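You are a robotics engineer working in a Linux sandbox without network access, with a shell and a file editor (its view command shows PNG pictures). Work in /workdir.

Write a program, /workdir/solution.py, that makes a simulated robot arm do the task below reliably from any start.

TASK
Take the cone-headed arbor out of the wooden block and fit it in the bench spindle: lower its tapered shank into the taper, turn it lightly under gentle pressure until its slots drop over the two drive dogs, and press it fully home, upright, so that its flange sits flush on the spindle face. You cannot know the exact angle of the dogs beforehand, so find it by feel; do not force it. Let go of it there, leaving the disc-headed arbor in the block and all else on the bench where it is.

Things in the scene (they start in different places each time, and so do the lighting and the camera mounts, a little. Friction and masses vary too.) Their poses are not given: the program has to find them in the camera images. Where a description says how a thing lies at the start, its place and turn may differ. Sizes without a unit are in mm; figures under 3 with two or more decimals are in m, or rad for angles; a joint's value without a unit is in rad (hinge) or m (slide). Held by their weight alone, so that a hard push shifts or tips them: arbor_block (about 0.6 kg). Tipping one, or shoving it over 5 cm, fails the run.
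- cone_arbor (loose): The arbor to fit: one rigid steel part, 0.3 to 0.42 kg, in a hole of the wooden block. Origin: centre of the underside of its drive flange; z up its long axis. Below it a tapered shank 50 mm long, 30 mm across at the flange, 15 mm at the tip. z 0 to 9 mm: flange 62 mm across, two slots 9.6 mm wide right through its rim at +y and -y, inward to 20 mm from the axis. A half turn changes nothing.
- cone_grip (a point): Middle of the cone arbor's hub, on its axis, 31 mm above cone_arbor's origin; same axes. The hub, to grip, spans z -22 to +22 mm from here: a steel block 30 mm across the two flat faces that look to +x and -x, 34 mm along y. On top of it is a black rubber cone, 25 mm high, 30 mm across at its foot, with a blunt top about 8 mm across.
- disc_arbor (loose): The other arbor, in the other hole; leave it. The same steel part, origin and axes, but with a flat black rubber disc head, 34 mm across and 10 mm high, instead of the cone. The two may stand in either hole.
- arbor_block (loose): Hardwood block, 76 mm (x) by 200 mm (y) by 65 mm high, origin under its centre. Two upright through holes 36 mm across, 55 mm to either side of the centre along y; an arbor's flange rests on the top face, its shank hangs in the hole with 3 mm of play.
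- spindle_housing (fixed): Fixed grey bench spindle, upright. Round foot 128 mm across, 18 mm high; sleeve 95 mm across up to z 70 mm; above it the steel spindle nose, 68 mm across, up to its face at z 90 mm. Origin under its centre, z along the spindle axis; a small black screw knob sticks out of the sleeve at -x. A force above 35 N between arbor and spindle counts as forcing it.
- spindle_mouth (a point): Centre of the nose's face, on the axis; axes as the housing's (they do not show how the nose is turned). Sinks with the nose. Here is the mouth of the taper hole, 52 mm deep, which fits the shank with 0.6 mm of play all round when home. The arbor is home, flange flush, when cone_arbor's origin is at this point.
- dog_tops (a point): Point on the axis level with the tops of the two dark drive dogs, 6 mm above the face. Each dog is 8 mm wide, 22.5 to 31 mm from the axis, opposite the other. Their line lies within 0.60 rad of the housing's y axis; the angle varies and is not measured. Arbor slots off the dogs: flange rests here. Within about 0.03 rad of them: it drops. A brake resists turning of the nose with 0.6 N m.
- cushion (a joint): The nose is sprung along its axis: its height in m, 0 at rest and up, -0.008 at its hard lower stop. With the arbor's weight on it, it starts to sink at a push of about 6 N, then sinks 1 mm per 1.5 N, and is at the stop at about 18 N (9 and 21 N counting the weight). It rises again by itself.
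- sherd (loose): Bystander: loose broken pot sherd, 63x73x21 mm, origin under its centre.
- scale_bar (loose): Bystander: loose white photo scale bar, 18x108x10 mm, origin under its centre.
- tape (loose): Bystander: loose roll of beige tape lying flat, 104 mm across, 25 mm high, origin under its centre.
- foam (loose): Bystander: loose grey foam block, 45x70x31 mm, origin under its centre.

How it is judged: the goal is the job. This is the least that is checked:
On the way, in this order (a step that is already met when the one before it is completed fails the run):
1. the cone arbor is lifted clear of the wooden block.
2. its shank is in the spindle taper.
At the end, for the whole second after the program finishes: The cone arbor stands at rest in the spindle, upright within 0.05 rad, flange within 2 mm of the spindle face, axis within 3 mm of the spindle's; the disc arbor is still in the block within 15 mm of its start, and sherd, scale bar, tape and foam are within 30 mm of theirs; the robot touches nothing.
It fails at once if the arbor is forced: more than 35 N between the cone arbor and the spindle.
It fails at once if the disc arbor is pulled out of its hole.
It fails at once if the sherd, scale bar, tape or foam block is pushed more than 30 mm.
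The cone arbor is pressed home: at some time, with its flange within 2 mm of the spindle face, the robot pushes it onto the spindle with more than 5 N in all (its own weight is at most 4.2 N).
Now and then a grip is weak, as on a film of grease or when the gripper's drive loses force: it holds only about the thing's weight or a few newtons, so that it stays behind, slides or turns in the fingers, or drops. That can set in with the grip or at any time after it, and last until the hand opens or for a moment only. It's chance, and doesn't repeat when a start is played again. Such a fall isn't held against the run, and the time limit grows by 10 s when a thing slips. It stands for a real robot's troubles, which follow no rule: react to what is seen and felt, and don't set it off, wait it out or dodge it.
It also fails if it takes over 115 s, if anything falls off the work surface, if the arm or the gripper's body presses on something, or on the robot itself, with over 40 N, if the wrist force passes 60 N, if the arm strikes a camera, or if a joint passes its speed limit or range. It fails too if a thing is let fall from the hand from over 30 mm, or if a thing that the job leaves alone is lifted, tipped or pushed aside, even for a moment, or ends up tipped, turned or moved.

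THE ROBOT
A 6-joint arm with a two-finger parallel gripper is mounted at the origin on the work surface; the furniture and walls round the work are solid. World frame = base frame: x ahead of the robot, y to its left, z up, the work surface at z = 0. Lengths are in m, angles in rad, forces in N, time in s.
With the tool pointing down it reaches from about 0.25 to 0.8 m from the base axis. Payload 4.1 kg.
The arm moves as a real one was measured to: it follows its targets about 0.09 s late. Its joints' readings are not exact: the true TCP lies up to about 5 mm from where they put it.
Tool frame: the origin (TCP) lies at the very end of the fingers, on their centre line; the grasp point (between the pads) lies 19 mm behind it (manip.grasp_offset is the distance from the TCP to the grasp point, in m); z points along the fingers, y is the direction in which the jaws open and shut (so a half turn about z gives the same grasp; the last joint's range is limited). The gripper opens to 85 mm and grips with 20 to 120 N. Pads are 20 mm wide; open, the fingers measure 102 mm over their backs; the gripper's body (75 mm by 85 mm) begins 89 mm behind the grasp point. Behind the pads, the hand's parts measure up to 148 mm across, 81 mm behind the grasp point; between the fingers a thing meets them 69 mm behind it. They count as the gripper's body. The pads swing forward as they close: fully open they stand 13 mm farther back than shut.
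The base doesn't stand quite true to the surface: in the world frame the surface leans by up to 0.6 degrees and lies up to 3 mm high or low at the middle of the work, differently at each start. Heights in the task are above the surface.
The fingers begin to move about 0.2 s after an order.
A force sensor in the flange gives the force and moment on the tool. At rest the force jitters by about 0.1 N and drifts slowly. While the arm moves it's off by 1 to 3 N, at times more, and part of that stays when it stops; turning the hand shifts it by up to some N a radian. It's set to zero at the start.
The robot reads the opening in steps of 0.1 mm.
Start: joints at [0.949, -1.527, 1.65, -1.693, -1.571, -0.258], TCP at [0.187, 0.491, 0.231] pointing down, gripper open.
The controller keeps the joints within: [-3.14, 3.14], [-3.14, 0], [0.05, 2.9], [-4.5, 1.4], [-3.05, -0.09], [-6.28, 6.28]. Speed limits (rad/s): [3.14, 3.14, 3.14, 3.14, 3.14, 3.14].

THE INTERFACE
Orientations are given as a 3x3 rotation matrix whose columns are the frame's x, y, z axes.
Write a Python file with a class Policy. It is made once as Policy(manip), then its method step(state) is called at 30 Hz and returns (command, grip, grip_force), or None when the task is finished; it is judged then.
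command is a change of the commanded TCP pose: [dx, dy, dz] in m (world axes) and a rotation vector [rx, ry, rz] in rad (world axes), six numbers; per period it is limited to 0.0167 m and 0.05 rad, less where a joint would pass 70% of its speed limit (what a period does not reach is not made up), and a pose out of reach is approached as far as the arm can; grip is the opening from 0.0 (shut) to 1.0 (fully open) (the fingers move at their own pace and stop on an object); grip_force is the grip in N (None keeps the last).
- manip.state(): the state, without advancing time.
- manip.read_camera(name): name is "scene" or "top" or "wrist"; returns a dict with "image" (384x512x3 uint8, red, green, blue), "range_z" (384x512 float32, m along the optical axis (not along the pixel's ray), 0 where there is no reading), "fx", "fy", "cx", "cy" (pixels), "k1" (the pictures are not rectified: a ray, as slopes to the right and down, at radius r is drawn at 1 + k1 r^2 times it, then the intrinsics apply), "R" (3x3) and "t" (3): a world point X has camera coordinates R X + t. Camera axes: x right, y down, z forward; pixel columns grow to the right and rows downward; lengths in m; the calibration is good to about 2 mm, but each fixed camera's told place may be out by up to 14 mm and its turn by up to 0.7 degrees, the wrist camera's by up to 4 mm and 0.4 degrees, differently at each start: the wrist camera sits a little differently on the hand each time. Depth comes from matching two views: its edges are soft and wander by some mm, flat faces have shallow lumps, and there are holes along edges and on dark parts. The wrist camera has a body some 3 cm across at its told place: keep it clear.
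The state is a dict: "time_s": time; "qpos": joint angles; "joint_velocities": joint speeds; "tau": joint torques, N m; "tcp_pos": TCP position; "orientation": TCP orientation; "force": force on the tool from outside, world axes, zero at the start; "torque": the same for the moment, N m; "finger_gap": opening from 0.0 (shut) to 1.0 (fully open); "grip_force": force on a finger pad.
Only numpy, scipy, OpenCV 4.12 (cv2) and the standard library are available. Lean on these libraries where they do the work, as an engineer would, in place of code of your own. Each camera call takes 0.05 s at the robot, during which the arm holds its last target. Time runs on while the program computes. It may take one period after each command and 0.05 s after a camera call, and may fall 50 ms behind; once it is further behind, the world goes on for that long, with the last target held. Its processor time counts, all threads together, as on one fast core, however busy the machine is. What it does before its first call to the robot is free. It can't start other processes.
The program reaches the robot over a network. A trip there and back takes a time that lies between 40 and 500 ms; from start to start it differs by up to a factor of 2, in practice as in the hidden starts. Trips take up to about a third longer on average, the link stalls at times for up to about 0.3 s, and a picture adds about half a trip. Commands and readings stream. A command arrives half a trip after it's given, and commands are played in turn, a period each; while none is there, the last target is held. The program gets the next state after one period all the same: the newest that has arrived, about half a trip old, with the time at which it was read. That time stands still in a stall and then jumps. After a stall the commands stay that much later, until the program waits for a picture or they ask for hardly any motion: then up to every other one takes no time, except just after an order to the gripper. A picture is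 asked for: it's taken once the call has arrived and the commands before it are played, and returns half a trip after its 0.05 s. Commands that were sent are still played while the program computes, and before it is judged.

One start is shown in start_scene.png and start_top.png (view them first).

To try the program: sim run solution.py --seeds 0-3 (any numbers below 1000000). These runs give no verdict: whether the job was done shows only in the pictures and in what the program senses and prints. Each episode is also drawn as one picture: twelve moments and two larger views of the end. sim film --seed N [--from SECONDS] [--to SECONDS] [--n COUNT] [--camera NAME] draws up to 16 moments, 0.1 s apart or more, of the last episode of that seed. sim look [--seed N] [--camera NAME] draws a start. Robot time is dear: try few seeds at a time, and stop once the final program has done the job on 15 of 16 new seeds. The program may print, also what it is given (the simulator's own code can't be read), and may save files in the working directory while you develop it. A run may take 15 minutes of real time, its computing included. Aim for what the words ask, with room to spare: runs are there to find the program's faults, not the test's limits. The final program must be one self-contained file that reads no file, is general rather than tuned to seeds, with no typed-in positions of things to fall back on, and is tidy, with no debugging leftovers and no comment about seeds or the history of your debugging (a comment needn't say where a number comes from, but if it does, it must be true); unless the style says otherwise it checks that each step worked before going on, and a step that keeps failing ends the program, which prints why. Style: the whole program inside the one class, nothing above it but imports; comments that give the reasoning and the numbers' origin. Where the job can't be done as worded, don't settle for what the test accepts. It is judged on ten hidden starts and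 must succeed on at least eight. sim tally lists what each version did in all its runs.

View /workdir/start_scene.png

View /workdir/start_top.png

```bash
cd /workdir; ls -la; sim --help; sim run --help; sim film --help; sim look --help; nproc; python3 -c "import numpy, scipy, cv2; print(numpy.__version__, scipy.__version__, cv2.__version__)"; python3 -c "import matplotlib"
```

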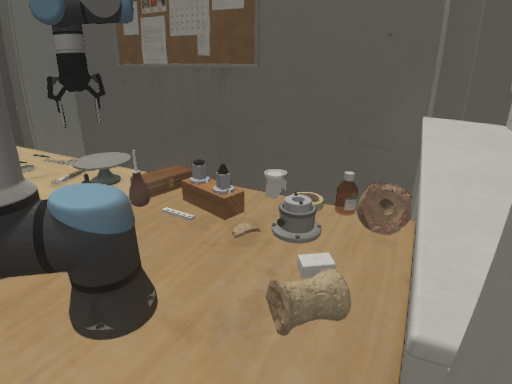

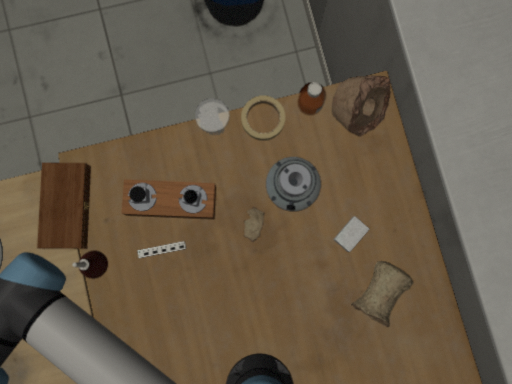

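```text
total 460
drwxr-xr-x  3 agent agent   4096 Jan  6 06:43 .
drwxr-xr-x 23 root  root    4096 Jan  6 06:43 ..
drwxr-xr-x  2 agent agent   4096 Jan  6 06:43 pics
-rw-r--r--  1 agent agent 204056 Jan  1  1970 start_scene.png
-rw-r--r--  1 agent agent 251561 Jan  1  1970 start_top.png
usage: sim [-h] {run,look,film,tally} ...

positional arguments:
  {run,look,film,tally}

options:
  -h, --help            show this help message and exit
usage: sim run [-h] [--seeds SEEDS] [--film] program

positional arguments:
  program

options:
  -h, --help     show this help message and exit
  --seeds SEEDS
  --film
usage: sim film [-h] [--seed SEED] [--from START] [--to STOP] [--n N]
                [--camera CAMERA]

options:
  -h, --help       show this help message and exit
  --seed SEED
  --from START
  --to STOP
  --n N
  --camera CAMERA
usage: sim look [-h] [--seed SEED] [--camera CAMERA]

options:
  -h, --help       show this help message and exit
  --seed SEED
  --camera CAMERA
4
2.3.5 1.16.1 4.12.0
Traceback (most recent call last):
  File "<string>", line 1, in <module>
    import matplotlib
ModuleNotFoundError: No module named 'matplotlib'
```

```bash
cd /workdir; for s in 1 2 3; do sim look --seed $s --camera top; done; sim look --seed 1 --camera wrist; sim look --seed 2; ls pics; sim tally
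```

```text
picture: /workdir/pics/look_1.png
picture: /workdir/pics/look_2.png
picture: /workdir/pics/look_3.png
picture: /workdir/pics/look_4.png
picture: /workdir/pics/look_5.png
look_1.png
look_2.png
look_3.png
look_4.png
look_5.png
no runs yet
```

```bash
cd /workdir; python3 -c "
import cv2,numpy as np
a=[cv2.imread(f'pics/look_{i}.png') for i in range(1,6)]
print([x.shape for x in a])
a.append(a[0]*0)
cv2.imwrite('m.png',np.vstack([np.hstack(a[:3]),np.hstack(a[3:])]))"
```

View /workdir/m.png

```text
[(384, 512, 3), (384, 512, 3), (384, 512, 3), (384, 512, 3), (384, 512, 3)]
```

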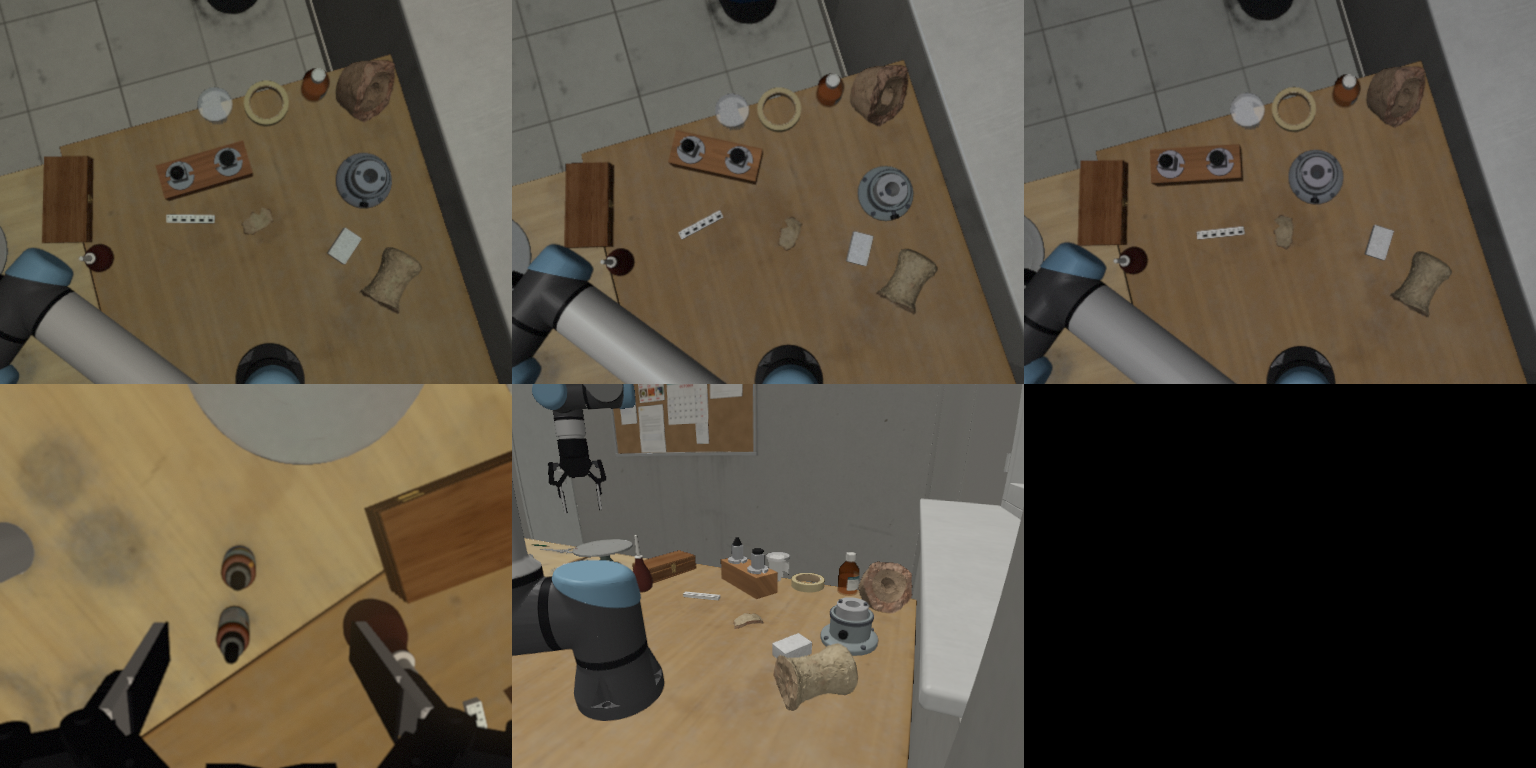

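```bash
cd /workdir; mkdir -p d; cat > dump.py <<'E'
import numpy as np, pickle, time, os
class Policy:
    def __init__(s, m):
        s.m=m
        print([a for a in dir(m) if not a.startswith('_')], m.grasp_offset)
    def step(s, st):
        print(st)
        d={n:s.m.read_camera(n) for n in ('top','scene','wrist')}
        d['st']=st
        print(s.m.state()['time_s'])
        n=len([f for f in os.listdir('d') if f.startswith('start')])
        pickle.dump(d,open(f'd/start{n}_{os.getpid()}.pkl','wb'))
        for n in ('top','scene','wrist'):
            print(n,{k:v for k,v in d[n].items() if k not in('image','range_z')}, -d[n]['R'].T@d[n]['t'])
        return None
E
sim run dump.py --seeds 0-3; ls d pics
```

```text
seed 0: ran (2.22 s)
  peaks (forces smoothed over 0.04 s; joint_speed as a share of its limit): {'wrist_N': 0.02, 'joint_speed': 0.0}
  printed:
    ['Unreachable', 'grasp_offset', 'read_camera', 'state'] 0.0188
    {'time_s': 0.0, 'qpos': array([ 0.9489  , -1.527108,  1.649604, -1.6932  , -1.5708  , -0.258108]), 'joint_velocities': array([ 1.03198428e-03, -3.12986420e-04, -1.88909670e-03, -4.77850641e-04,
           -1.43390585e-03,  1.84580770e-05]), 'tau': array([-1.52296791e-02, -2.52046333e+01, -2.29264662e+01, -2.50278648e+00,
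           -5.99901330e-03,  1.52681431e-03]), 'tcp_pos': array([0.18680293, 0.49062597, 0.23116081]), 'orientation': array([[ 3.55817178e-01,  9.34555581e-01, -5.08020229e-05],
           [ 9.34555578e-01, -3.55817181e-01, -7.71808521e-05],
           [-9.02060287e-05, -2.00150409e-05, -9.99999996e-01]]), 'force': array([0., 0., 0.]), 'torque': array([-3.84907940e-05, -5.41577768e-04,  3.27606024e-04]), 'grip_force': 0.0, 'finger_gap': 0.9999531615925058}
    0.8333
    top {'fx': 606.155195102984, 'fy': 606.155195102984, 'cx': 260.98725702483756, 'cy': 184.22719331005376, 'k1': 0.09271720871813623, 'R': array([[-0.00304806, -0.99998662, -0.00417848],
           [-0.99126422,  0.00357238, -0.13184264],
           [ 0.1318558 ,  0.00374011, -0.99126185]]), 't': array([0.03673228, 0.45999352, 1.34406102])} [0.27886484 0.03006158 1.39311666]
    scene {'fx': 324.21720717010317, 'fy': 324.21720717010317, 'cx': 259.67977918158607, 'cy': 194.5870852677823, 'k1': -0.09368377471768204, 'R': array([[ 0.61560915, -0.78697667, -0.04114724],
           [-0.30292789, -0.18811592, -0.93426286],
           [ 0.72750262,  0.58760541, -0.35420306]]), 't': array([-0.25837147,  0.21278084,  0.55819401])} [-0.18257451 -0.49130268  0.38587599]
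    wrist {'fx': 397.78714521336394, 'fy': 397.78714521336394, 'cx': 248.74897966378674, 'cy': 192.27802597469756, 'k1': -0.020265014028346854, 'R': array([[ 0.93461478, -0.35565453, -0.00225142],
           [-0.34377531, -0.90498436,  0.25064286],
           [-0.09117977, -0.23348054, -0.96807701]]), 't': array([0.00744487, 0.476454  , 0.5564242 ])} [0.20756967 0.56374544 0.41925844]
seed 1: ran (2.43 s)
  peaks (forces smoothed over 0.04 s; joint_speed as a share of its limit): {'wrist_N': 0.02, 'joint_speed': 0.0}
  printed:
    ['Unreachable', 'grasp_offset', 'read_camera', 'state'] 0.0188
    {'time_s': 0.0, 'qpos': array([ 0.9489  , -1.527096,  1.649604, -1.6932  , -1.5708  , -0.258096]), 'joint_velocities': array([-1.89637785e-04,  3.36024154e-04, -1.47066039e-03, -9.86366497e-05,
            1.74996210e-03,  1.23743938e-03]), 'tau': array([-2.48705242e-01, -2.48141685e+01, -2.29654963e+01, -2.51852925e+00,
           -7.07633236e-03,  3.52821081e-03]), 'tcp_pos': array([0.18680341, 0.49062664, 0.23115472]), 'orientation': array([[ 3.55828392e-01,  9.34551311e-01, -5.77929528e-05],
           [ 9.34551307e-01, -3.55828395e-01, -8.69341540e-05],
           [-1.01808801e-04, -2.30768394e-05, -9.99999995e-01]]), 'force': array([0., 0., 0.]), 'torque': array([0.00627719, 0.00418455, 0.00236532]), 'grip_force': 0.0, 'finger_gap': 0.9999531615925058}
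    1.0167
    top {'fx': 606.155195102984, 'fy': 606.155195102984, 'cx': 260.98725702483756, 'cy': 184.22719331005376, 'k1': 0.09271720871813623, 'R': array([[-1.89219260e-02, -9.99820964e-01,  4.98378082e-06],
           [-9.94799377e-01,  1.88263919e-02, -1.00098785e-01],
           [ 1.00080770e-01, -1.89901967e-03, -9.94977504e-01]]), 't': array([0.03618468, 0.41610313, 1.34583335])} [0.27993178 0.03090024 1.38072515]
    scene {'fx': 324.21720717010317, 'fy': 324.21720717010317, 'cx': 259.67977918158607, 'cy': 194.5870852677823, 'k1': -0.09368377471768204, 'R': array([[ 0.62217281, -0.78281016, -0.01045246],
           [-0.28964233, -0.21776101, -0.93203405],
           [ 0.72732958,  0.58291372, -0.36221994]]), 't': array([-0.26304397,  0.21154743,  0.52901391])} [-0.15983557 -0.46821618  0.38603934]
    wrist {'fx': 397.78714521336394, 'fy': 397.78714521336394, 'cx': 248.74897966378674, 'cy': 192.27802597469756, 'k1': -0.020265014028346854, 'R': array([[ 0.93461487, -0.35565428, -0.0022516 ],
           [-0.34377503, -0.90498448,  0.25064281],
           [-0.09117985, -0.23348045, -0.96807702]]), 't': array([0.00744659, 0.47645518, 0.55642049])} [0.20756804 0.56374626 0.41925459]
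seed 2: ran (2.24 s)
  peaks (forces smoothed over 0.04 s; joint_speed as a share of its limit): {'wrist_N': 0.02, 'joint_speed': 0.0}
  printed:
    ['Unreachable', 'grasp_offset', 'read_camera', 'state'] 0.0188
    {'time_s': 0.0, 'qpos': array([ 0.948912, -1.527096,  1.649604, -1.6932  , -1.5708  , -0.258096]), 'joint_velocities': array([-0.00053832, -0.00060733,  0.00095387,  0.00036377,  0.00126641,
           -0.00121321]), 'tau': array([ 4.16307680e-02, -2.53040147e+01, -2.29164857e+01, -2.49894906e+00,
           -4.27119713e-03, -2.71717785e-03]), 'tcp_pos': array([0.18679752, 0.49062888, 0.23115472]), 'orientation': array([[ 3.55817177e-01,  9.34555581e-01, -5.77919096e-05],
           [ 9.34555577e-01, -3.55817181e-01, -8.69348475e-05],
           [-1.01808801e-04, -2.30768394e-05, -9.99999995e-01]]), 'force': array([0., 0., 0.]), 'torque': array([-9.63620542e-05,  9.11939188e-04,  6.87687371e-04]), 'grip_force': 0.0, 'finger_gap': 0.9999531615925058}
    0.85
    top {'fx': 606.155195102984, 'fy': 606.155195102984, 'cx': 260.98725702483756, 'cy': 184.22719331005376, 'k1': 0.09271720871813623, 'R': array([[-0.03045626, -0.99941172, -0.0157683 ],
           [-0.99051217,  0.03229258, -0.13357709],
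           [ 0.13400771,  0.01155043, -0.99091297]]), 't': array([0.03918949, 0.44574155, 1.36863571])} [0.25929826 0.00896396 1.4163577 ]
    scene {'fx': 324.21720717010317, 'fy': 324.21720717010317, 'cx': 259.67977918158607, 'cy': 194.5870852677823, 'k1': -0.09368377471768204, 'R': array([[ 0.62255405, -0.78255236, -0.0061853 ],
           [-0.28473705, -0.21914439, -0.93322052],
           [ 0.72893845,  0.5827414 , -0.35925088]]), 't': array([-0.25907288,  0.1952333 ,  0.55892806])} [-0.19054713 -0.48566433  0.38138868]
    wrist {'fx': 397.78714521336394, 'fy': 397.78714521336394, 'cx': 248.74897966378674, 'cy': 192.27802597469756, 'k1': -0.020265014028346854, 'R': array([[ 0.93461485, -0.35565433, -0.0022514 ],
           [-0.34377513, -0.90498446,  0.25064276],
           [-0.09117967, -0.23348047, -0.96807703]]), 't': array([0.0074521 , 0.47646074, 0.55641566])} [0.20756431 0.56375213 0.41924856]
seed 3: ran (2.35 s)
  peaks (forces smoothed over 0.04 s; joint_speed as a share of its limit): {'wrist_N': 0.02, 'joint_speed': 0.0}
  printed:
    ['Unreachable', 'grasp_offset', 'read_camera', 'state'] 0.0188
    {'time_s': 0.0, 'qpos': array([ 0.9489  , -1.527096,  1.649604, -1.6932  , -1.570788, -0.258096]), 'joint_velocities': array([-0.00080355,  0.00079699,  0.00085735,  0.00036185,  0.00015676,
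           -0.00093581]), 'tau': array([ 2.86301032e-01, -2.53676840e+01, -2.29105663e+01, -2.49227614e+00,
            1.25984052e-02, -5.53061575e-04]), 'tcp_pos': array([0.1868004 , 0.4906288 , 0.23115472]), 'orientation': array([[ 3.55828392e-01,  9.34551310e-01, -6.75462547e-05],
           [ 9.34551307e-01, -3.55828396e-01, -7.99432241e-05],
           [-9.87459203e-05, -3.46793718e-05, -9.99999995e-01]]), 'force': array([0., 0., 0.]), 'torque': array([-0.00494169,  0.000774  ,  0.00376717]), 'grip_force': 0.0, 'finger_gap': 0.9999531615925058}
    0.95
    top {'fx': 606.155195102984, 'fy': 606.155195102984, 'cx': 260.98725702483756, 'cy': 184.22719331005376, 'k1': 0.09271720871813623, 'R': array([[-0.01211354, -0.99992326, -0.00259704],
           [-0.99203787,  0.01234353, -0.12533353],
           [ 0.12535597,  0.00105813, -0.99211126]]), 't': array([0.02163784, 0.43613772, 1.3625161 ])} [0.26212772 0.01481098 1.40648644]
    scene {'fx': 324.21720717010317, 'fy': 324.21720717010317, 'cx': 259.67977918158607, 'cy': 194.5870852677823, 'k1': -0.09368377471768204, 'R': array([[ 0.64889128, -0.76020591,  0.03204803],
           [-0.24617395, -0.2496089 , -0.93653285],
           [ 0.71995729,  0.59981861, -0.34911193]]), 't': array([-0.2522006 ,  0.19514272,  0.54618865])} [-0.18154267 -0.47062915  0.38152108]
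    wrist {'fx': 397.78714521336394, 'fy': 397.78714521336394, 'cx': 248.74897966378674, 'cy': 192.27802597469756, 'k1': -0.020265014028346854, 'R': array([[ 0.9346148 , -0.35565449, -0.0022514 ],
           [-0.34377526, -0.90498435,  0.25064295],
           [-0.09117978, -0.23348064, -0.96807698]]), 't': array([0.00744717, 0.47645642, 0.55642267])} [0.20756819 0.56374814 0.4192563 ]
4 run
d:
start0_977.pkl
start1_981.pkl
start2_979.pkl
start3_978.pkl

pics:
look_1.png
look_2.png
look_3.png
look_4.png
look_5.png
```

```bash
cd /workdir; cat > u.py <<'E'
import numpy as np, cv2, pickle, glob
def cloud(c):
    h,w=c['range_z'].shape
    u,v=np.meshgrid(np.arange(w),np.arange(h))
    d=np.stack([(u-c['cx'])/c['fx'],(v-c['cy'])/c['fy']],-1)
    r=d.copy()
    for _ in range(5): r=d/(1+c['k1']*(r**2).sum(-1,keepdims=True))
    z=c['range_z'][...,None]
    P=np.concatenate([r*z,z],-1)
    return (P-c['t'])@c['R'], c['range_z']>0
def hm(c,lo=-0.02,hi=0.16):
    P,ok=cloud(c)
    im=cv2.applyColorMap(np.clip((P[...,2]-lo)/(hi-lo)*255,0,255).astype(np.uint8),cv2.COLORMAP_TURBO)
    im[~ok]=0
    return im
E
python3 -c "
from u import *
rows=[]
for f in sorted(glob.glob('d/start*'))[:2]:
    d=pickle.load(open(f,'rb'))
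    rows.append(np.hstack([hm(d[n]) for n in ('top','scene','wrist')]))
    rows.append(np.hstack([d[n]['image'][...,::-1] for n in ('top','scene','wrist')]))
    st=d['st'];c=d['wrist'];R=st['orientation']
    print(R.T@(-c['R'].T@c['t']-st['tcp_pos']), R.T@c['R'].T)
cv2.imwrite('m.png',np.vstack(rows))"
```

View /workdir/m.png

```text
[ 0.07570777 -0.00661513 -0.1881014 ] [[ 1.73506098e-04 -9.68104885e-01 -2.50545208e-01]
 [ 9.99997502e-01  7.26263485e-04 -2.11376448e-03]
 [ 2.22830756e-03 -2.50544216e-01  9.68102593e-01]]
[ 0.07570498 -0.0066159  -0.18810883] [[ 1.85334452e-04 -9.68104059e-01 -2.50548393e-01]
 [ 9.99997526e-01  7.34814408e-04 -2.09956572e-03]
 [ 2.21670467e-03 -2.50547384e-01  9.68101800e-01]]
```

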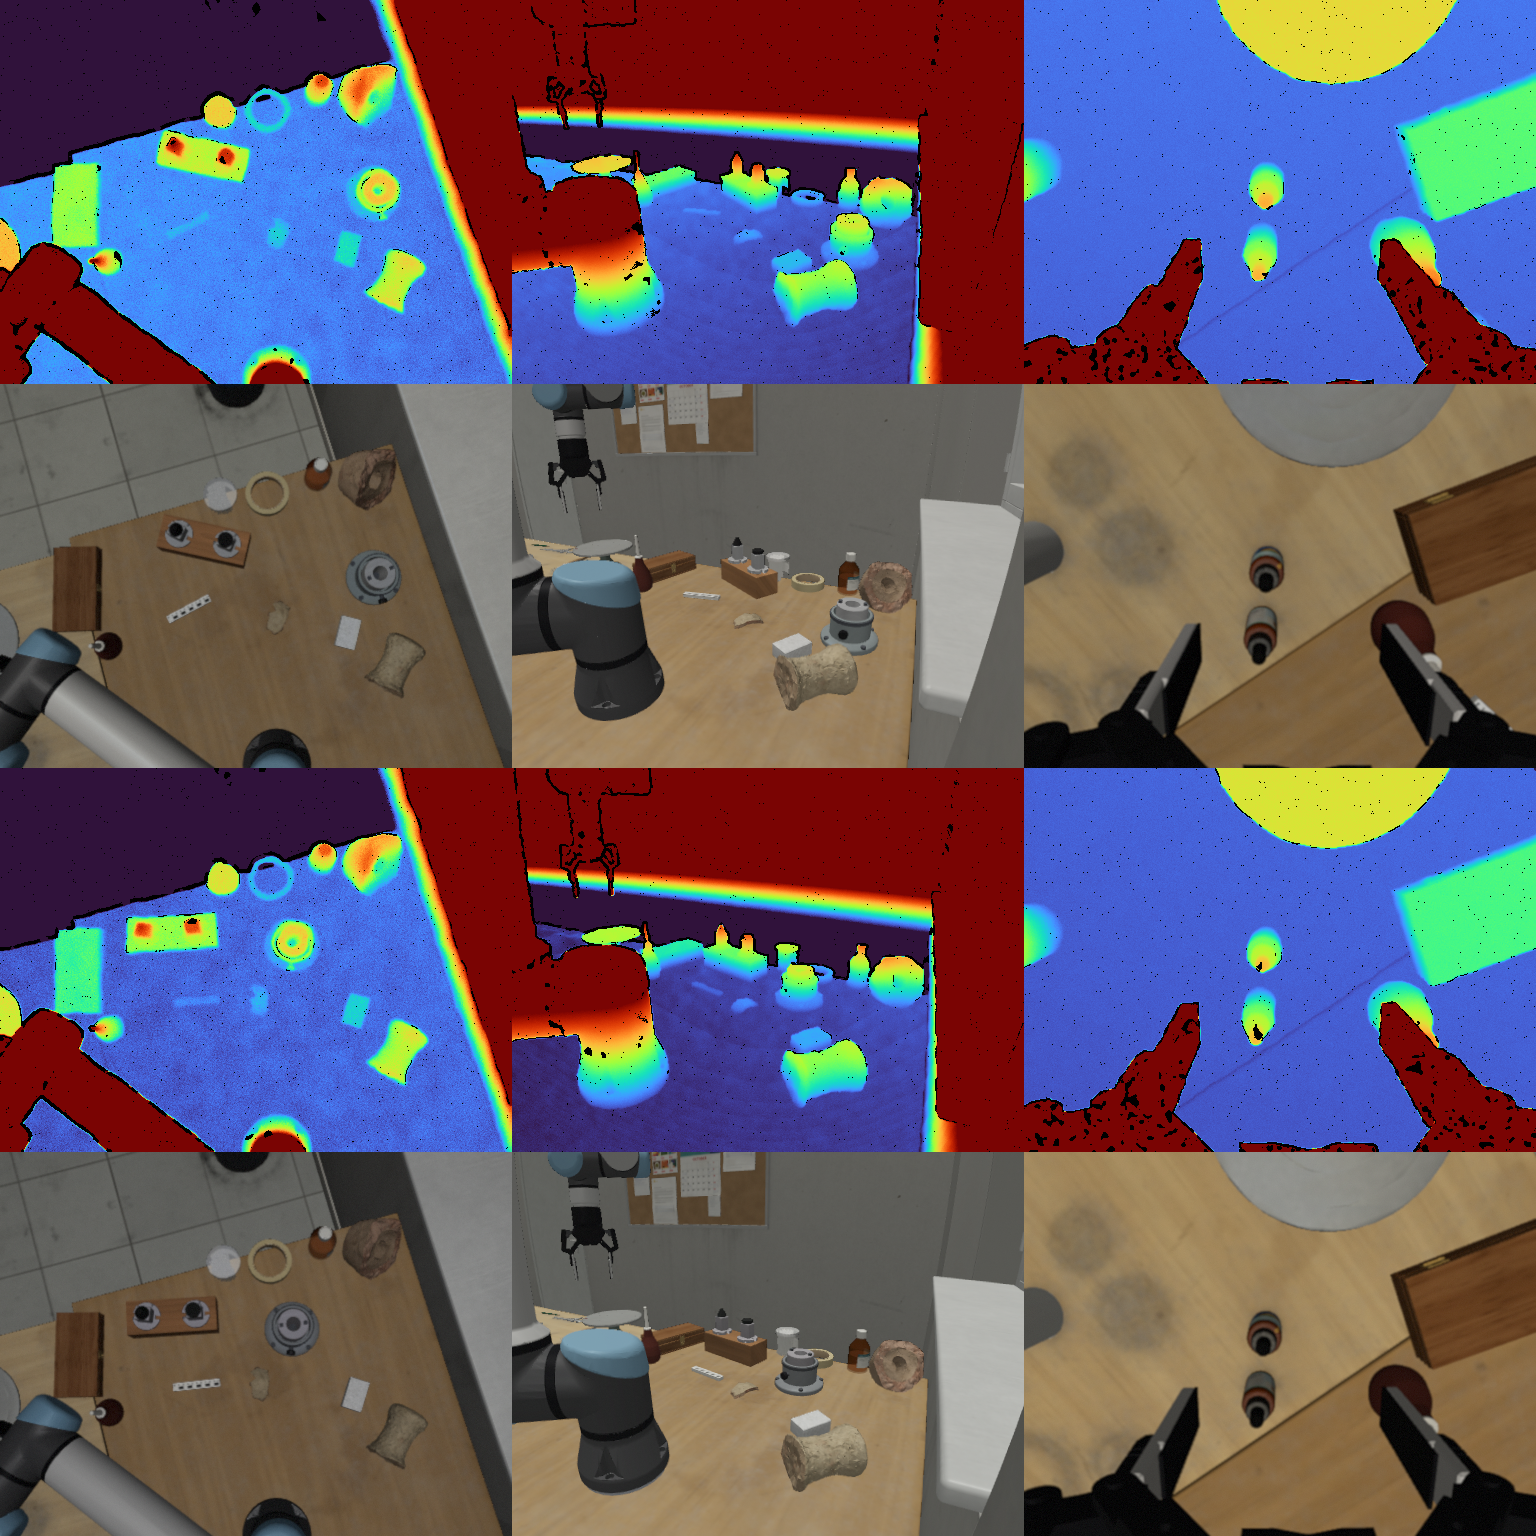

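```bash
cd /workdir; cat > coarse.py <<'E'
from u import *
import time
from scipy import ndimage
def plane(P,tol=(0.03,0.015,0.008,0.005)):
    co=np.zeros(3); A=np.c_[P[:,:2],np.ones(len(P))]
    for t in tol:
        k=abs(P[:,2]-A@co)<t
        co=np.linalg.lstsq(A[k],P[k,2],rcond=None)[0]
    return co
def survey(c):
    P,ok=cloud(c); P=P[ok]
    r=np.hypot(P[:,0],P[:,1]); P=P[(r>0.2)&(r<0.9)&(P[:,2]>-0.05)&(P[:,2]<0.25)]
    co=plane(P[::7],(0.04,0.02,0.01,0.006,0.005))
    h=P[:,2]-P[:,:2]@co[:2]-co[2]
    cell=0.003; n=600
    ij=np.clip(((P[:,:2]+0.9)/cell).astype(int),0,n-1)
    H=np.full((n,n),-1,np.float32); np.maximum.at(H,(ij[:,0],ij[:,1]),h)
    H=np.where(H<-0.5,cv2.dilate(H,np.ones((3,3))),H)
    g=np.arange(-42,43)*cell; X,Y=np.meshgrid(g,g,indexing='ij'); r=np.hypot(X,Y)
    def share(lo,hi,m): return cv2.filter2D(((H>lo)&(H<hi)).astype(np.float32),-1,(m/m.sum()).astype(np.float32))
    s=(share(.08,.102,(r>.019)&(r<.031))+share(.058,.082,(r>.037)&(r<.045))+share(.008,.03,(r>.053)&(r<.062))+share(-.5,.078,r<.009))/4
    i=np.unravel_index(s.argmax(),s.shape); print('sp',(np.array(i)+.5)*cell-.9,s.max(), end=' ')
    cv2.circle(s,i[::-1],20,0,-1); print(s.max())
    best=[]
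    for a in np.arange(0,np.pi,np.pi/24):
        x=X*np.cos(a)+Y*np.sin(a); y=-X*np.sin(a)+Y*np.cos(a); ra=np.hypot(x,abs(y)-.055)
        s=(share(.053,.083,(abs(x)<.033)&(abs(y)<.095)&(ra>.028))+share(.095,.16,ra<.013)+share(-.02,.035,(abs(x)>.048)&(abs(x)<.06)&(abs(y)<.1)))/3
        i=np.unravel_index(s.argmax(),s.shape); best.append((s.max(),a,(np.array(i)+.5)*cell-.9))
    print(max(best,key=lambda b:b[0]),co)
for f in sorted(glob.glob('d/start*')):
    t=time.process_time();survey(pickle.load(open(f,'rb'))['top']);print(time.process_time()-t)
E
python3 coarse.py
```

```text
sp [ 0.4215 -0.2355] 0.9256701 0.4899853
(np.float32(0.99920917), np.float64(2.8797932657906435), array([0.5145, 0.1575])) [0.00367028 0.01061193 0.00875783]
8.484513996
sp [ 0.4545 -0.0555] 0.89007115 0.47655326
(np.float32(0.99176294), np.float64(0.0), array([0.4815, 0.2205])) [ 0.00640418 -0.00533146 -0.00072977]
8.24711824
sp [ 0.4245 -0.2055] 0.9163767 0.452944
(np.float32(1.0), np.float64(0.2617993877991494), array([0.4515, 0.1545])) [-0.01078498  0.00843322 -0.00362937]
8.589967952000002
sp [ 0.5055 -0.0945] 0.9160235 0.45137095
(np.float32(0.99576455), np.float64(3.010692959690218), array([0.4875, 0.1215])) [-0.00358307  0.00644578  0.00909224]
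8.416402868999999
```

```bash
cd /workdir; cat > base.py <<'E'
import cv2
import numpy as np
from scipy import ndimage, optimize
from scipy.spatial.transform import Rotation


class Policy:
    DT = 1 / 30
    def __init__(self, manip):
        cv2.setNumThreads(1)
        self.manip = manip
        self.job = None
        self.grip, self.squeeze = 1.0, 60.0

    def step(self, state):
        self.state = state
        if self.job is None:
            self.pos = np.array(state["tcp_pos"], float)
            self.rot = Rotation.from_matrix(state["orientation"]).as_matrix()
            self.job = self.run()
        command = next(self.job, None)
        return None if command is None else (command, self.grip, self.squeeze)

    def send(self, pos=None, rot=None):
        pos = self.pos if pos is None else np.array(pos, float)
        rot = self.rot if rot is None else rot
        command = np.r_[pos - self.pos, Rotation.from_matrix(rot @ self.rot.T).as_rotvec()]
        self.pos, self.rot = pos, rot
        yield command

    def wait(self, seconds):
        for _ in range(round(seconds / self.DT)):
            yield from self.send()

    @staticmethod
    def down(yaw):
        c, s = np.cos(yaw), np.sin(yaw)
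        return np.array([[c, s, 0], [s, -c, 0], [0, 0, -1.0]])

    def move(self, pos, yaw, speed=0.3, spin=1.2):
        p0, y0 = self.pos, self.yaw
        T = max(0.3, 1.57 * np.linalg.norm(pos - p0) / speed, 1.57 * abs(yaw - y0) / spin)
        n = int(np.ceil(T / self.DT))
        for i in range(1, n + 1):
            s = 0.5 - 0.5 * np.cos(np.pi * i / n)
            self.yaw = y0 + s * (yaw - y0)
            yield from self.send(p0 + s * (pos - p0), self.down(self.yaw))

    @staticmethod
    def cloud(c):
        h, w = c["range_z"].shape
        u, v = np.meshgrid(np.arange(w), np.arange(h))
        d = np.stack([(u - c["cx"]) / c["fx"], (v - c["cy"]) / c["fy"]], -1).astype(np.float32)
        r = d
        for _ in range(3):
            r = d / (1 + c["k1"] * (r[..., :1] ** 2 + r[..., 1:] ** 2))
        z = c["range_z"][..., None]
        return (np.concatenate([r * z, z], -1) - c["t"]) @ c["R"], c["range_z"] > 0

    def survey(self):
        P, ok = self.cloud(self.manip.read_camera("top"))
        P = P[ok]
        r = np.hypot(P[:, 0], P[:, 1])
        P = P[(r > 0.2) & (r < 0.9) & (P[:, 2] > -0.05) & (P[:, 2] < 0.25)]
        A = np.c_[P[::9, :2], np.ones(len(P[::9]))]
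        co = np.zeros(3)
        for t in (0.04, 0.02, 0.01, 0.006, 0.005):
            k = abs(P[::9, 2] - A @ co) < t
            co = np.linalg.lstsq(A[k], P[::9, 2][k], rcond=None)[0]
        h = P[:, 2] - P[:, :2] @ co[:2] - co[2]
        cell = 0.003
        low = P[:, :2].min(0)
        ij = ((P[:, :2] - low) / cell).astype(int)
        H = np.full(ij.max(0) + 1, -1, np.float32)
        np.maximum.at(H, (ij[:, 0], ij[:, 1]), h.astype(np.float32))
        H = np.where(H < -0.5, cv2.dilate(H, np.ones((3, 3))), H)
        g = np.arange(-21, 22) * cell
        r = np.hypot(*np.meshgrid(g, g))
        def share(lo, hi, m):
            return cv2.filter2D(((H > lo) & (H < hi)).astype(np.float32), -1, (m / m.sum()).astype(np.float32))
        s = (share(.08, .102, (r > .019) & (r < .031)) + share(.058, .082, (r > .037) & (r < .045))
             + share(.008, .03, (r > .053) & (r < .062)) + share(-2, .078, r < .009)) / 4
        sp = low + (np.array(np.unravel_index(s.argmax(), s.shape)) + .5) * cell
        lab, n = ndimage.label((H > 0.097) & (H < 0.17))
        heads = [low + (np.array(c) + .5) * cell for c, a in zip(ndimage.center_of_mass(lab > 0, lab, range(1, n + 1)), np.bincount(lab.ravel())[1:]) if 25 < a < 300]
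        best = (0, None)
        x, y = (a.ravel() for a in np.meshgrid(np.linspace(-.06, .06, 21), np.linspace(-.09, .09, 31)))
        for i, a in enumerate(heads):
            for b in heads[:i]:
                d = np.linalg.norm(a - b)
                if abs(d - .11) > .015: continue
                e = (a - b) / d
                q = (a + b) / 2 + y[:, None] * e + x[:, None] * [e[1], -e[0]]
                v = ndimage.map_coordinates(H, ((q - low) / cell - .5).T, order=0, cval=-1)
                sc = (np.mean(abs(v[(abs(x) < .031) & (np.hypot(x, abs(y) - .055) > .028)] - .068) < .015) + np.mean(v[abs(x) > .05] < .04)) / 2
                if sc > best[0]: best = (sc, (a, b))
        print(sp, s.max(), best)
        return sp, best[1]
E
cat base.py - > collect.py <<'E'

    def run(self):
        import pickle, os, time
        self.yaw = np.arctan2(self.rot[1, 0], self.rot[0, 0])
        t=time.process_time()
        sp, (a, b) = self.survey()
        print(time.process_time()-t)
        out=[]
        def shot(name):
            yield from self.wait(0.3)
            c = self.manip.read_camera("wrist")
            yield from self.wait(0.1)
            c['st']=self.state; c['name']=name; c['cmd']=self.pos
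            print(name, self.state['time_s'], self.state['tcp_pos']-self.pos, self.state['force'])
            out.append(c)
        mid=(a+b)/2
        yield from self.move(np.r_[self.pos[:2],0.25], self.yaw)
        yield from self.move(np.r_[mid,0.21], np.pi/2); yield from shot('mid')
        yield from self.move(np.r_[a,0.175], np.pi/2); yield from shot('a')
        yield from self.move(np.r_[a,0.175], -np.pi/2); yield from shot('a')
        yield from self.move(np.r_[b,0.175], -np.pi/2); yield from shot('b')
        yield from self.move(np.r_[sp,0.175], -np.pi/2); yield from shot('sp')
        yield from self.move(np.r_[sp,0.125], -np.pi/2); yield from shot('sp')
        yield from self.move(np.r_[sp,0.125], 0); yield from shot('sp')
        yield from self.move(np.r_[sp,0.125], np.pi/2); yield from shot('sp')
        pickle.dump((sp,a,b,out),open(f'd/views_{sp[0]:.3f}_{sp[1]:.3f}.pkl','wb'))
E
sim run collect.py --seeds 0-2; ls d
```

```text
seed 0: ran (20.66 s)
  peaks (forces smoothed over 0.04 s; joint_speed as a share of its limit): {'wrist_N': 2.14, 'joint_speed': 0.38}
  printed:
    [ 0.50532554 -0.09293022] 0.9066302 (np.float64(1.0), (array([0.49150121, 0.17492113]), array([0.48408109, 0.06469201])))
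    0.387155825
    mid 3.7667 [ 6.75537537e-06 -2.17930350e-06 -4.43329036e-07] [-3.44030595  0.59127383  0.05485834]
    a 4.8583 [-3.59732334e-07  6.11426052e-06 -1.06054499e-06] [-2.9181924  -0.28175289 -0.07044304]
    a 9.7083 [-1.39508904e-06 -2.39782003e-06 -6.79703711e-06] [ -0.59555361 -13.42923428   0.17167497]
    b 11.025 [ 8.13516552e-07 -3.67178441e-06 -2.86274842e-07] [ -0.3325337  -12.32825606   0.2818148 ]
    sp 12.5833 [4.35845449e-06 4.37853658e-06 3.34015837e-06] [ -0.31460907 -12.09934918  -0.29281057]
    sp 13.6 [-1.97493154e-06  7.40451637e-06 -3.28276061e-06] [ -1.09908482 -13.25581676   0.2314679 ]
    sp 16.375 [ 3.11268094e-07 -4.38770294e-06  2.24801869e-06] [ 4.42017671 -4.57463053 -0.17791643]
    sp 19.1833 [-4.68616342e-06 -1.99994492e-06 -3.28276922e-06] [-3.12287545  0.17619063  0.12093873]
seed 1: ran (22.39 s)
  peaks (forces smoothed over 0.04 s; joint_speed as a share of its limit): {'wrist_N': 2.14, 'joint_speed': 0.38}
  printed:
    [ 0.42450813 -0.20683787] 0.92843825 (np.float64(1.0), (array([0.46681847, 0.10160351]), array([0.43625813, 0.20911668])))
    0.324722607
    mid 3.6333 [-3.38383159e-06  2.70052147e-06 -3.23934021e-06] [1.20590695 2.39146982 0.10757252]
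    a 4.7917 [ 1.65681038e-06 -1.01511061e-06 -1.18576421e-06] [ 0.35415424  2.18418609 -0.30206496]
    a 9.7083 [-8.02355176e-08 -2.79977476e-06 -1.18573701e-06] [-6.21803575  6.51834307  0.39440941]
    b 11.1083 [-7.65170665e-07  3.32074691e-06 -2.75335431e-07] [-5.42733102  5.8522617  -0.21333463]
    sp 14.0833 [-1.69962436e-06  3.41192751e-06 -1.66517145e-07] [-5.95384698  7.07513433 -0.24743324]
    sp 15.175 [4.23904903e-06 2.99596478e-06 1.00906808e-05] [-6.12046926  6.41933842  0.71061005]
    sp 18.0333 [-6.43930042e-06  5.40245736e-06 -9.56795492e-07] [-4.73659525  0.16770301  0.49180437]
    sp 20.875 [-2.66008678e-06 -4.02852014e-07 -8.66717027e-07] [ 1.42793167  1.48805703 -0.34915326]
seed 2: ran (21.68 s)
  peaks (forces smoothed over 0.04 s; joint_speed as a share of its limit): {'wrist_N': 2.14, 'joint_speed': 0.38}
  printed:
    [ 0.42030927 -0.23502513] 0.9233796 (np.float64(0.9950738916256158), (array([0.52524309, 0.20981311]), array([0.50023934, 0.0999469 ])))
    0.33989184799999994
    mid 3.7083 [1.04889694e-06 3.73118268e-06 1.82084637e-06] [0.32417314 0.47706682 0.5773966 ]
    a 4.8083 [7.71154216e-06 1.14813999e-06 2.33791710e-06] [1.2242177  0.6502401  0.59877669]
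    a 9.6833 [ 9.92302191e-06 -6.01698917e-06  6.89056487e-06] [-3.03596313 -0.00969785  0.11236695]
    b 11.0083 [ 9.58177094e-06 -2.89312971e-06  4.91837976e-06] [-2.74078228  0.70268625  0.15749255]
    sp 13.5667 [ 7.89998811e-06  6.36147879e-06 -2.70978839e-07] [-3.35855371  0.89786594  0.01114394]
    sp 14.5917 [ 6.01596886e-06  3.69328164e-07 -1.18103763e-06] [-2.31125267  0.85692454  0.28223169]
    sp 17.4083 [2.56785974e-06 1.23142749e-06 4.39654992e-06] [-1.98296072 -1.44373578  0.09626253]
    sp 20.2 [ 4.09053687e-07 -4.48240806e-06 -2.38097597e-06] [ 0.38923238  0.37537584 -0.02628287]
seed 0 drawn, picture: /workdir/pics/film_7_0.png
seed 1 drawn, picture: /workdir/pics/film_7_1.png
seed 2 drawn, picture: /workdir/pics/film_7_2.png
3 run
start0_977.pkl
start1_981.pkl
start2_979.pkl
start3_978.pkl
views_0.420_-0.235.pkl
views_0.425_-0.207.pkl
views_0.505_-0.093.pkl
```

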